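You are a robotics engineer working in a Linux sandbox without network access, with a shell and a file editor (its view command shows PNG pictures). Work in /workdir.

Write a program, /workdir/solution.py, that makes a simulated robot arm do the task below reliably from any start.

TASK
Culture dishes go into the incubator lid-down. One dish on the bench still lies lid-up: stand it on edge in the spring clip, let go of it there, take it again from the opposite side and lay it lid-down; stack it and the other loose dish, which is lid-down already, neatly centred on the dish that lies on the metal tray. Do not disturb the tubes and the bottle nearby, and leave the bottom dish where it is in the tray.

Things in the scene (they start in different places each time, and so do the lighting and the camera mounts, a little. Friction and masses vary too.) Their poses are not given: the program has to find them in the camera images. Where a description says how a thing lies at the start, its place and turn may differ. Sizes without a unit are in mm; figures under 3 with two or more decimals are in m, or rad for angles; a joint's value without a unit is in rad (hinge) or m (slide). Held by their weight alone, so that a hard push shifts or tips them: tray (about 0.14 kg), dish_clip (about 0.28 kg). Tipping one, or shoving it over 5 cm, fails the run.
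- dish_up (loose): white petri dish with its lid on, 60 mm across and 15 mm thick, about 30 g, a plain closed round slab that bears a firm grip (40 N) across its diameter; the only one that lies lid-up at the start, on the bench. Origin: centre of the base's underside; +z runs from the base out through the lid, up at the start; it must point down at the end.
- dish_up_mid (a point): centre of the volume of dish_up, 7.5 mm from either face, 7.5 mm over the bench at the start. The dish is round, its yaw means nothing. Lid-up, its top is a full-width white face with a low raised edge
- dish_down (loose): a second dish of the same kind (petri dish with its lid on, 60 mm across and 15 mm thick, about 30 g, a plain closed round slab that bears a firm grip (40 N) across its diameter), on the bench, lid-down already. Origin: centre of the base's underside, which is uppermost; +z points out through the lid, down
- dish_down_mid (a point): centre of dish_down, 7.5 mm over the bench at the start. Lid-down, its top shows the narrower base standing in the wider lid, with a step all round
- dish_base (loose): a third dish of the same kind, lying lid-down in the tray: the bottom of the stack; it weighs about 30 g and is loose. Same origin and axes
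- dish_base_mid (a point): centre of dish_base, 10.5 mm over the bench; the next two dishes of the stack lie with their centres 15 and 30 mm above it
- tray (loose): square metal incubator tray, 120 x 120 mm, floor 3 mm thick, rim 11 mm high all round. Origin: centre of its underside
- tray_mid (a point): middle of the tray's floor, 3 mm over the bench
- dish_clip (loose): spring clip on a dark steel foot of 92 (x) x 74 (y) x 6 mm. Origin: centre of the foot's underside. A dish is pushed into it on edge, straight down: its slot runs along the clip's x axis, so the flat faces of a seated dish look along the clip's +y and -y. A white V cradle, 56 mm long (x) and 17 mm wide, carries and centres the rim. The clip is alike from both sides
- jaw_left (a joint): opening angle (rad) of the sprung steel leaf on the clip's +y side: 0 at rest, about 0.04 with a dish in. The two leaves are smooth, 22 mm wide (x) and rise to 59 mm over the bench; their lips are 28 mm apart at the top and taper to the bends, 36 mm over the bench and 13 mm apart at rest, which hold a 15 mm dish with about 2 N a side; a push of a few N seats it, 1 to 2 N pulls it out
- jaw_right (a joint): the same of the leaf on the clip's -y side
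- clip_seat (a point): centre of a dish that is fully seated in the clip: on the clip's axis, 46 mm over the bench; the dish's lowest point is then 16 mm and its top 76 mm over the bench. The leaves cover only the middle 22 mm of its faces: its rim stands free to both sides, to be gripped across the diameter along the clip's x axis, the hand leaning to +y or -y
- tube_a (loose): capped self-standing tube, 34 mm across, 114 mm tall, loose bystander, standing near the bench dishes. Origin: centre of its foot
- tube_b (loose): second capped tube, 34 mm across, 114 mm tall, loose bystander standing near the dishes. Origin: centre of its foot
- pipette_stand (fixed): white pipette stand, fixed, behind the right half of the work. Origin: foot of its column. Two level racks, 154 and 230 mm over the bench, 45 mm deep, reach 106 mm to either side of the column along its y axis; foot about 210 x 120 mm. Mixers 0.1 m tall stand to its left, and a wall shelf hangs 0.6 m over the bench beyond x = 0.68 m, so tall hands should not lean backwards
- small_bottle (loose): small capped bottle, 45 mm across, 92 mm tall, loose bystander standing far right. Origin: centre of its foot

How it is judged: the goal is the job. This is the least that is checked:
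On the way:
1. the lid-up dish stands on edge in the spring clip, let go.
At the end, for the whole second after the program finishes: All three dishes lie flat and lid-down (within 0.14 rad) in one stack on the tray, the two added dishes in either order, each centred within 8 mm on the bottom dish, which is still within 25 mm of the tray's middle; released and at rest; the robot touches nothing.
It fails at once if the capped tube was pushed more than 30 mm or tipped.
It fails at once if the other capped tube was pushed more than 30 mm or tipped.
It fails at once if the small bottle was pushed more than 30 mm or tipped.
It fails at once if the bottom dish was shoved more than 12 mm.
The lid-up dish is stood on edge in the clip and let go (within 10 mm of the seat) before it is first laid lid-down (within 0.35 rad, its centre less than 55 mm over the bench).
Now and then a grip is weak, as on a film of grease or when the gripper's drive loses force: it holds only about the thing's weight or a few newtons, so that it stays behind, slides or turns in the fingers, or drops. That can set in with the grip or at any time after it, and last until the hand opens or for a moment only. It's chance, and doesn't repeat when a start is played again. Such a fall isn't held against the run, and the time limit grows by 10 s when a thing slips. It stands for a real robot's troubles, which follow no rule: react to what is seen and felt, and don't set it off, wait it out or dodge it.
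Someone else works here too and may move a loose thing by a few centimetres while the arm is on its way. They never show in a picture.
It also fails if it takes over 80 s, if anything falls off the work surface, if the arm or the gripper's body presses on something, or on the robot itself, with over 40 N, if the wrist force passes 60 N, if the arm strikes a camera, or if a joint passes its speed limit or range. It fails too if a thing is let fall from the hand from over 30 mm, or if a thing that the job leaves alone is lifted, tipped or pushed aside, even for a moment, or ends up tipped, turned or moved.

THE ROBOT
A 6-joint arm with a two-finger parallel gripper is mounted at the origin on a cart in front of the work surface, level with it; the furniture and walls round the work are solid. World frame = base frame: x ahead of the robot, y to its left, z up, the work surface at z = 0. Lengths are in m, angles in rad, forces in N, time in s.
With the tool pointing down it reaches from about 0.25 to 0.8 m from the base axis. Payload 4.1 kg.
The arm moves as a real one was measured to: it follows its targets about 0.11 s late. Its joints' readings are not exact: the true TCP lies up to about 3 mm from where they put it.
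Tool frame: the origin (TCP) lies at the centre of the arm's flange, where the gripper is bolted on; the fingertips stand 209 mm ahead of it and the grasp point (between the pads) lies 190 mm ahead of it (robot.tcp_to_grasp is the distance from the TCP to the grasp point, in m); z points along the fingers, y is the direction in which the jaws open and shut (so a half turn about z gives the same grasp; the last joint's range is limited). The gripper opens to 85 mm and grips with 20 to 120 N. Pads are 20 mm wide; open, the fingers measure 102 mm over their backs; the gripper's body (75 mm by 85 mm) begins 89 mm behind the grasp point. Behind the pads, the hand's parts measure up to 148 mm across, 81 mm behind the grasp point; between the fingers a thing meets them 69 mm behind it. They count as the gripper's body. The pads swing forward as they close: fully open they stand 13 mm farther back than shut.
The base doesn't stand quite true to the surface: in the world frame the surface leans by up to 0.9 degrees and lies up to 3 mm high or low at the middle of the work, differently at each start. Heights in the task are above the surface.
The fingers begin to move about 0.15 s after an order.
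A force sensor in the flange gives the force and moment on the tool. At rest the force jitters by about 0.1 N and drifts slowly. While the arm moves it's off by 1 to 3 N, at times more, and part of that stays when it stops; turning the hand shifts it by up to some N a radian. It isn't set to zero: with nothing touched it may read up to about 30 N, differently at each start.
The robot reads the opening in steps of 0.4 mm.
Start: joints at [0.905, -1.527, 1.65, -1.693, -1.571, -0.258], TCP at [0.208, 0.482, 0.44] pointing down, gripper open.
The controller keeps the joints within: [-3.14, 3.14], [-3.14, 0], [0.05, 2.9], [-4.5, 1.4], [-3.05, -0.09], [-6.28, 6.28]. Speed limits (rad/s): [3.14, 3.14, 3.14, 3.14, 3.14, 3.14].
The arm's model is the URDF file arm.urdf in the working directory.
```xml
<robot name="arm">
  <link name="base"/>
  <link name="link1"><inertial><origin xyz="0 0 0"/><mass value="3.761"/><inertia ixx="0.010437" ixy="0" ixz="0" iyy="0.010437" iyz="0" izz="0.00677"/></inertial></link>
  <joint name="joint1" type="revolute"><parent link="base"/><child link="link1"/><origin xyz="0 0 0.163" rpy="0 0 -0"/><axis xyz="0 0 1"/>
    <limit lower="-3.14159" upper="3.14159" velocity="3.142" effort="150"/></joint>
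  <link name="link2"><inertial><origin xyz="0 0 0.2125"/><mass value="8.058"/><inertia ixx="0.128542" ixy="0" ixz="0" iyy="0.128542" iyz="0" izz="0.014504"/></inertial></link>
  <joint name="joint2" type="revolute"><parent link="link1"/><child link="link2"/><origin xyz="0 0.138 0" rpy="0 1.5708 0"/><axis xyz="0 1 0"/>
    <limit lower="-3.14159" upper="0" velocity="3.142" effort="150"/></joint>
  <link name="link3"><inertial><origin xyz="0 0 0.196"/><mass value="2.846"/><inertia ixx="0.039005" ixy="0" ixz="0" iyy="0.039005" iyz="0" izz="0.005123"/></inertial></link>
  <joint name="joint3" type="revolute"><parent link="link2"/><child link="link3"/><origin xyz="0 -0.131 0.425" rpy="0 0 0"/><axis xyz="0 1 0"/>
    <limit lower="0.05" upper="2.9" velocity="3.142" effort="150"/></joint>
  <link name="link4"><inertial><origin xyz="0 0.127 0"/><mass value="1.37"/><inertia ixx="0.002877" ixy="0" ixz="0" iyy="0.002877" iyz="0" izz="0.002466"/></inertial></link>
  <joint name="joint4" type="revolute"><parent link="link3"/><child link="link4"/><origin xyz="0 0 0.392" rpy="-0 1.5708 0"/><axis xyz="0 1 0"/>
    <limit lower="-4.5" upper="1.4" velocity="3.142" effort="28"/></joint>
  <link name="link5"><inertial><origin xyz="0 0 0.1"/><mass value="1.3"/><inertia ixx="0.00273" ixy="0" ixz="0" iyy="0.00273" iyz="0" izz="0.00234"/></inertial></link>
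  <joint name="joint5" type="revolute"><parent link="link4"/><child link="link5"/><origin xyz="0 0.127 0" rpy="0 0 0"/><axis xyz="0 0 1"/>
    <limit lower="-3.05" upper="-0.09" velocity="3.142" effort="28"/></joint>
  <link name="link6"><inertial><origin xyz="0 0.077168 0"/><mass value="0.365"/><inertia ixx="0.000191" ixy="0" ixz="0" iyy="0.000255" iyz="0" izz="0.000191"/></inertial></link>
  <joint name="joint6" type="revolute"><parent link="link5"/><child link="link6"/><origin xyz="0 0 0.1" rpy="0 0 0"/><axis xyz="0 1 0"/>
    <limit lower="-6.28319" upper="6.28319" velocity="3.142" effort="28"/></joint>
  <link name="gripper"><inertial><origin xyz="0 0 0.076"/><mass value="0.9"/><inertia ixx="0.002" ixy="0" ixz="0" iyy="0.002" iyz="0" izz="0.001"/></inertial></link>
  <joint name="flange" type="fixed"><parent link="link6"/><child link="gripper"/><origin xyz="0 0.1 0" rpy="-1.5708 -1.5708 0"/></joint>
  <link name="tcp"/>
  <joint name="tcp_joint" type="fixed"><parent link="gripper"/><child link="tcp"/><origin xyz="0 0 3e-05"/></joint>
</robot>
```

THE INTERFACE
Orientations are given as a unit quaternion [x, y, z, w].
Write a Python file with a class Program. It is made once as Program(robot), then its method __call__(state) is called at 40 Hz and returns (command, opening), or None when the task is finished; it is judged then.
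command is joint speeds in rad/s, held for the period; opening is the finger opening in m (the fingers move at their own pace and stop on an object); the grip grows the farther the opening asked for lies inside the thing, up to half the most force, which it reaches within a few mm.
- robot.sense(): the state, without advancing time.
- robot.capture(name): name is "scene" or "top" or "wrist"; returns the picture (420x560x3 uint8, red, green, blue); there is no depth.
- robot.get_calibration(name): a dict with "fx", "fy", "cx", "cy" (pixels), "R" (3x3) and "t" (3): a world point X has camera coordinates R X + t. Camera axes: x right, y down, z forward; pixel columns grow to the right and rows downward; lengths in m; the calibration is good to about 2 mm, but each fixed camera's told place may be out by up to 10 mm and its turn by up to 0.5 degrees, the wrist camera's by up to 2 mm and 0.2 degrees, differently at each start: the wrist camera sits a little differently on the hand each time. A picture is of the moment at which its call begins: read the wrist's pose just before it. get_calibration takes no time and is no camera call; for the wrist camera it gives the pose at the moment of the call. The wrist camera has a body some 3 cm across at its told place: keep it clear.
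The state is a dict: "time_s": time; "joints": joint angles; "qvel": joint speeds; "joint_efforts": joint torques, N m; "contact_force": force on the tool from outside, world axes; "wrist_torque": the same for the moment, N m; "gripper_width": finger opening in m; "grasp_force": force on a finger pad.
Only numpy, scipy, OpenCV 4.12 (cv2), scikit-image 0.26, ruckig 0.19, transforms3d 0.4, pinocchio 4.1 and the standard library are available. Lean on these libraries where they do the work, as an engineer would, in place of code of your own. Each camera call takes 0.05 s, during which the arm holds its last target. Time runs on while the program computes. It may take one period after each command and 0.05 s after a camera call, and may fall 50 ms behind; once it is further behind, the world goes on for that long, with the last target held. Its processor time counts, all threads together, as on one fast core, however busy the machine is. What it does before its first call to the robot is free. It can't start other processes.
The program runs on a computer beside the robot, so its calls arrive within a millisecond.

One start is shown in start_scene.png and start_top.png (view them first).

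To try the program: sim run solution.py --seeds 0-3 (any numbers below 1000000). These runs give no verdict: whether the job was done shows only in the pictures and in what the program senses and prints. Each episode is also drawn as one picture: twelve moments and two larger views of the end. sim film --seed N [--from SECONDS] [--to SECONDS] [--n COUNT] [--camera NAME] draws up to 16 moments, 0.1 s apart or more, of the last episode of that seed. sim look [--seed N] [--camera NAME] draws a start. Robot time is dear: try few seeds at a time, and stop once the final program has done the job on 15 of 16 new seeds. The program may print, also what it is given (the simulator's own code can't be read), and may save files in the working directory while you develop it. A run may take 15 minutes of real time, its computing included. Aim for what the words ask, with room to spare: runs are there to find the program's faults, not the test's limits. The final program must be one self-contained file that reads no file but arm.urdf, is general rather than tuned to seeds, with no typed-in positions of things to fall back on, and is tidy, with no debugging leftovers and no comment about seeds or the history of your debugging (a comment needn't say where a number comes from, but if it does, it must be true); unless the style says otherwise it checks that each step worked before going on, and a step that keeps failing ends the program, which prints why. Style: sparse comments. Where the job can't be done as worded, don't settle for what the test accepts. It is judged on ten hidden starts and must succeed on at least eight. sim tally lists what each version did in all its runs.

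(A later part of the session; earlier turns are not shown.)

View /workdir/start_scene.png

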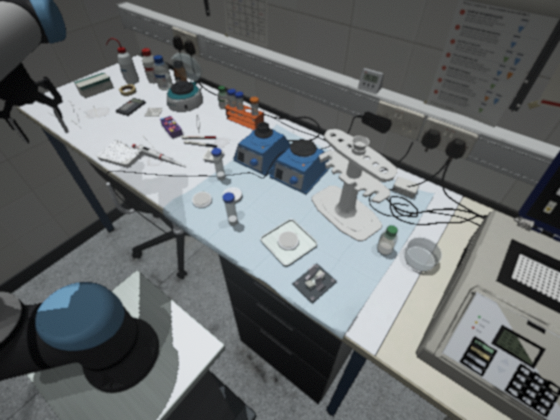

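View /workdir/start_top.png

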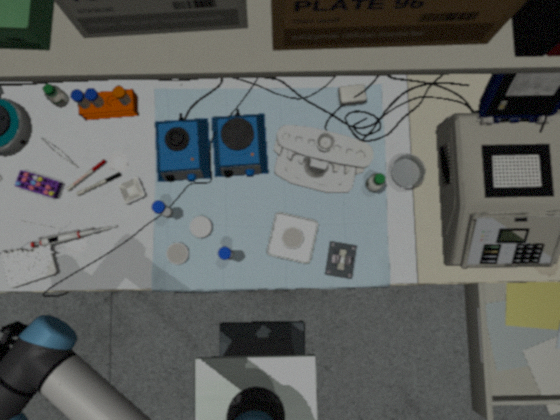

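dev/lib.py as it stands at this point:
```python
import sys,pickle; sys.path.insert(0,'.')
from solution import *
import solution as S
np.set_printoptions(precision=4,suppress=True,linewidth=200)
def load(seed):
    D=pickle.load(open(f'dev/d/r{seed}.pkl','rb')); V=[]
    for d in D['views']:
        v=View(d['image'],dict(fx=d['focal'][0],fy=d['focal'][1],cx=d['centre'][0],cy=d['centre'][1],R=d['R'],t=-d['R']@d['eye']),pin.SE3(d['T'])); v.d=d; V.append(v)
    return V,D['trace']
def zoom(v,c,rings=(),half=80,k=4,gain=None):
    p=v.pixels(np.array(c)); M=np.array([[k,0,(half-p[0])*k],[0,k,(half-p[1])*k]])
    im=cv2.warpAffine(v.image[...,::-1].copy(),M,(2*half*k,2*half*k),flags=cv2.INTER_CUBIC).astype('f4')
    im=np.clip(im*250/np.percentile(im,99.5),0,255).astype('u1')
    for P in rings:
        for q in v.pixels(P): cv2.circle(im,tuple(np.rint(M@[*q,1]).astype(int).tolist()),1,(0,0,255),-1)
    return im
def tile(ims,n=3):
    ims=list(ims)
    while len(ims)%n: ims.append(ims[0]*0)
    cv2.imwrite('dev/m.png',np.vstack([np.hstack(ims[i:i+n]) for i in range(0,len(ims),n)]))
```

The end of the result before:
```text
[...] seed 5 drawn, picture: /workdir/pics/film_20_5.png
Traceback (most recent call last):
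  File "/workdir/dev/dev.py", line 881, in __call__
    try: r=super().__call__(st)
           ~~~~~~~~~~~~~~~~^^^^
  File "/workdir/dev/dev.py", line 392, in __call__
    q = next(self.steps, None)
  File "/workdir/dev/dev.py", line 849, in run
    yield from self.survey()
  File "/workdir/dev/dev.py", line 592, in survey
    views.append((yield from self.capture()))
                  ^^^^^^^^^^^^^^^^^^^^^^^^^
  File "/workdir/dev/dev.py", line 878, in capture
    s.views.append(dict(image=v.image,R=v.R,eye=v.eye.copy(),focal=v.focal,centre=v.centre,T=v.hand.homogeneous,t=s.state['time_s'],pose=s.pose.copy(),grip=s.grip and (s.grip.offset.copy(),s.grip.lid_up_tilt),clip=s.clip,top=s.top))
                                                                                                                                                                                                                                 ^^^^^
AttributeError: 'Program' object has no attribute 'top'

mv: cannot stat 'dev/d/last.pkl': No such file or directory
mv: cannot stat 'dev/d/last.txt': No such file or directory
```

```bash
cd /workdir; rm dev/d/r5.txt; sim film --seed 5 --from 30 --to 40.5 --n 12 --camera scene;  sim film --seed 5 --from 30 --to 40.5 --n 12 --camera wrist
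```

```text
picture: /workdir/pics/part_0_5.png
picture: /workdir/pics/part_1_5.png
```

View /workdir/pics/part_0_5.png

View /workdir/pics/part_1_5.png

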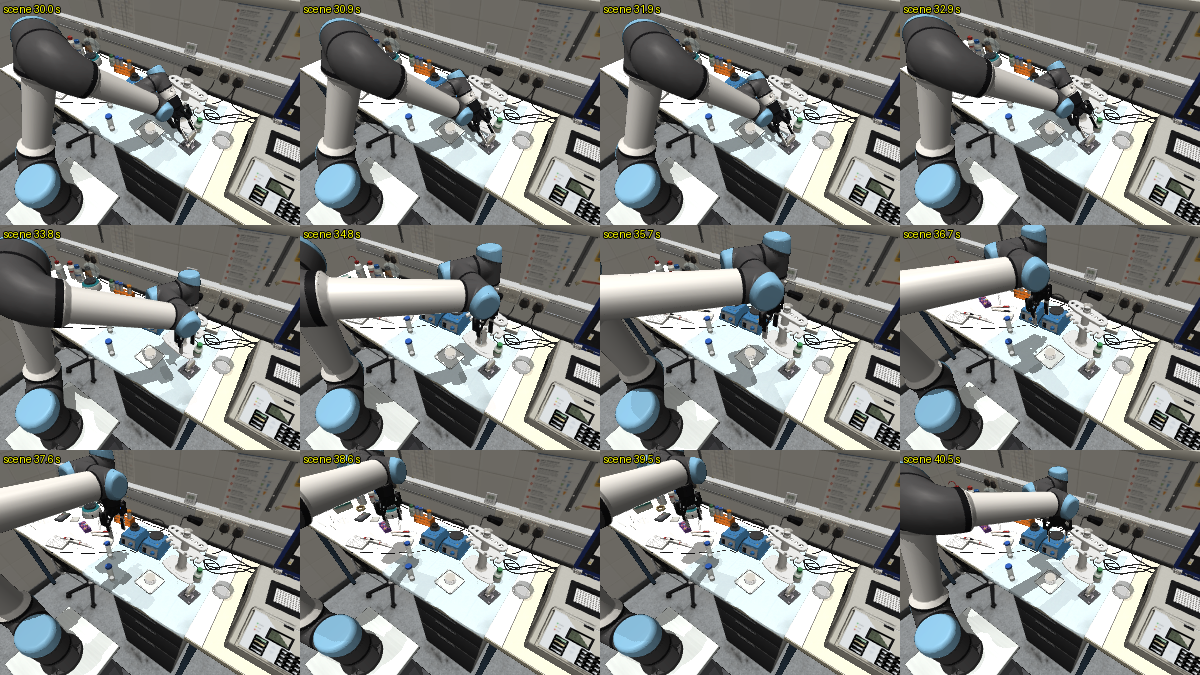

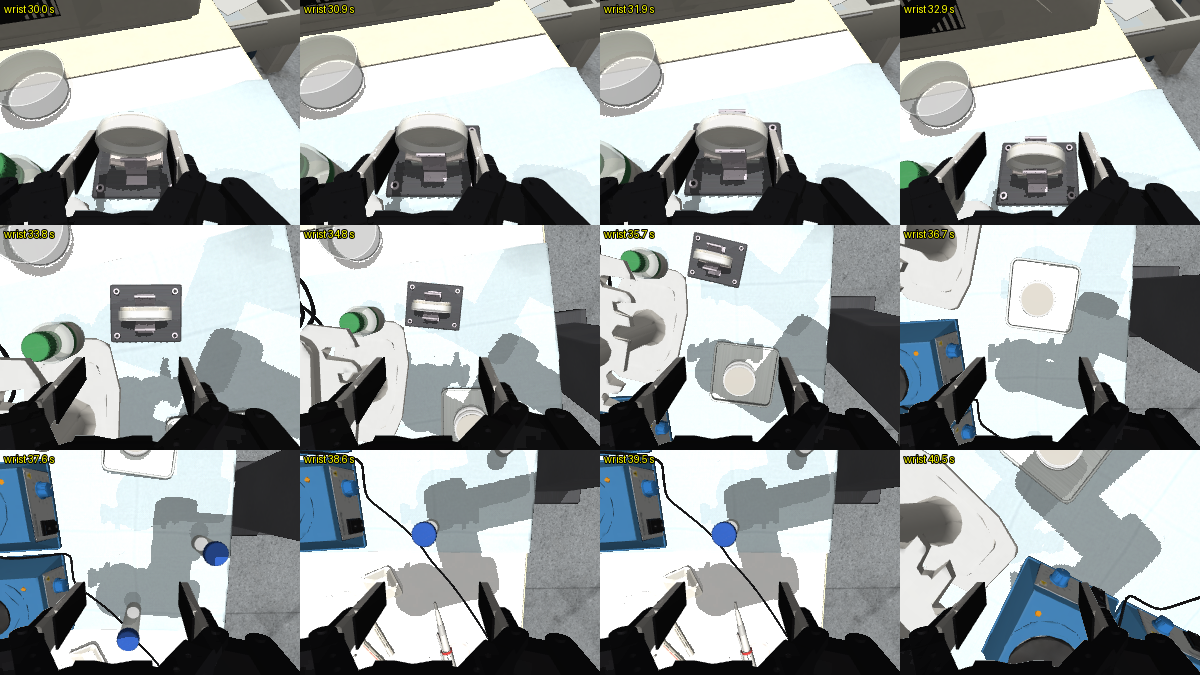

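```bash
cd /workdir; cat > dev/t4.py <<'E'
from lib import *
ims=[]
for s in (0,1,4):
    V,T=load(s); ims+= [np.clip(V[i].image[...,::-1]*1.4,0,255).astype('u1') for i in (1,2,3)]
row=[]
for s in (0,1,4):
    D=pickle.load(open(f'dev/d/s{s}.pkl','rb')); row.append(cv2.resize(np.clip(D[0]['im'][100:220,260:420,::-1]*1.3,0,255).astype('u1'),(560,420),interpolation=cv2.INTER_CUBIC))
tile(ims+row)
E
python dev/t4.py
```

View /workdir/dev/m.png

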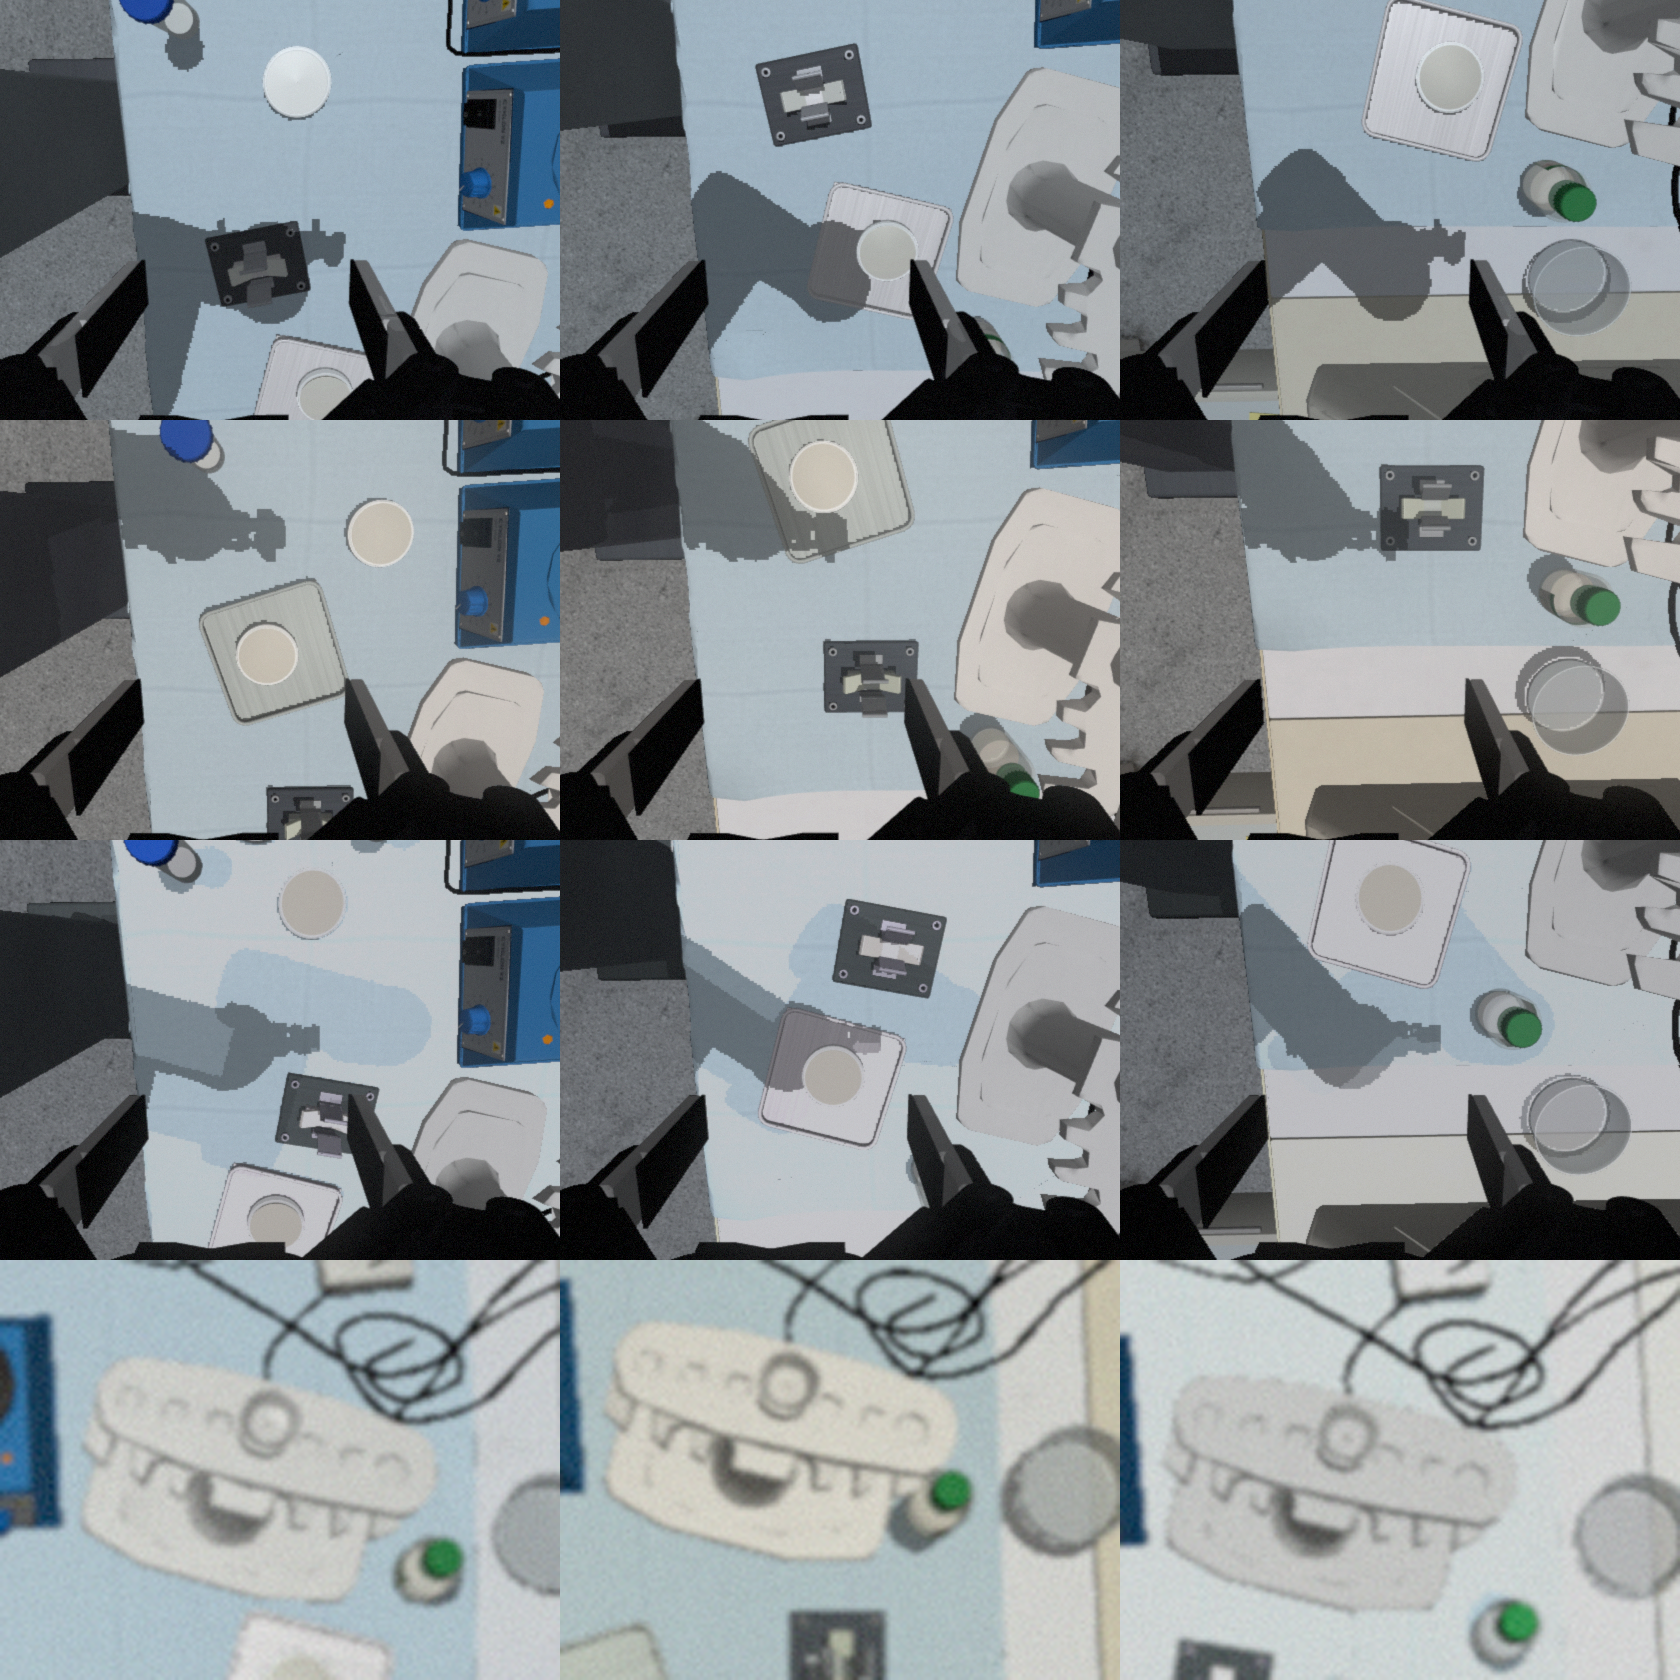

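```bash
cd /workdir; cat > dev/t5.py <<'E'
from lib import *
V,T=load(0)
def rect(v,z,c=(.65,-.17),yaw=-0.26):
    g=np.arange(-.15,.15,.0005); Y,X=np.meshgrid(-g,-g)
    P=np.stack([X,Y,X*0],-1)@yaw_axes(np.array(yaw))+[*c,z]
    im=np.clip(v.colours(P)[...,::-1]*1.5,0,255).astype('u1').copy()
    for k in range(0,600,100): im[k,::3]=(0,0,255); im[::3,k]=(0,0,255)
    return im
D=pickle.load(open('dev/d/s0.pkl','rb'))[0]; top=View(D['im'],D['c'],None)
tile([rect(V[2],0.004),rect(V[3],.004),rect(V[1],.004),rect(V[2],.154),rect(V[3],.154),rect(top,.154),rect(top,.004),rect(top,.23),rect(V[2],.02)])
print(V[1].on_level(np.array([462,228]),0),V[1].on_level(np.array([463,67]),0),V[1].on_level(np.array([452,50]),0))
E
python dev/t5.py
```

View /workdir/dev/m.png

```text
[ 0.644  -0.0442  0.    ] [0.6306 0.105  0.    ] [0.6195 0.1193 0.    ]
```

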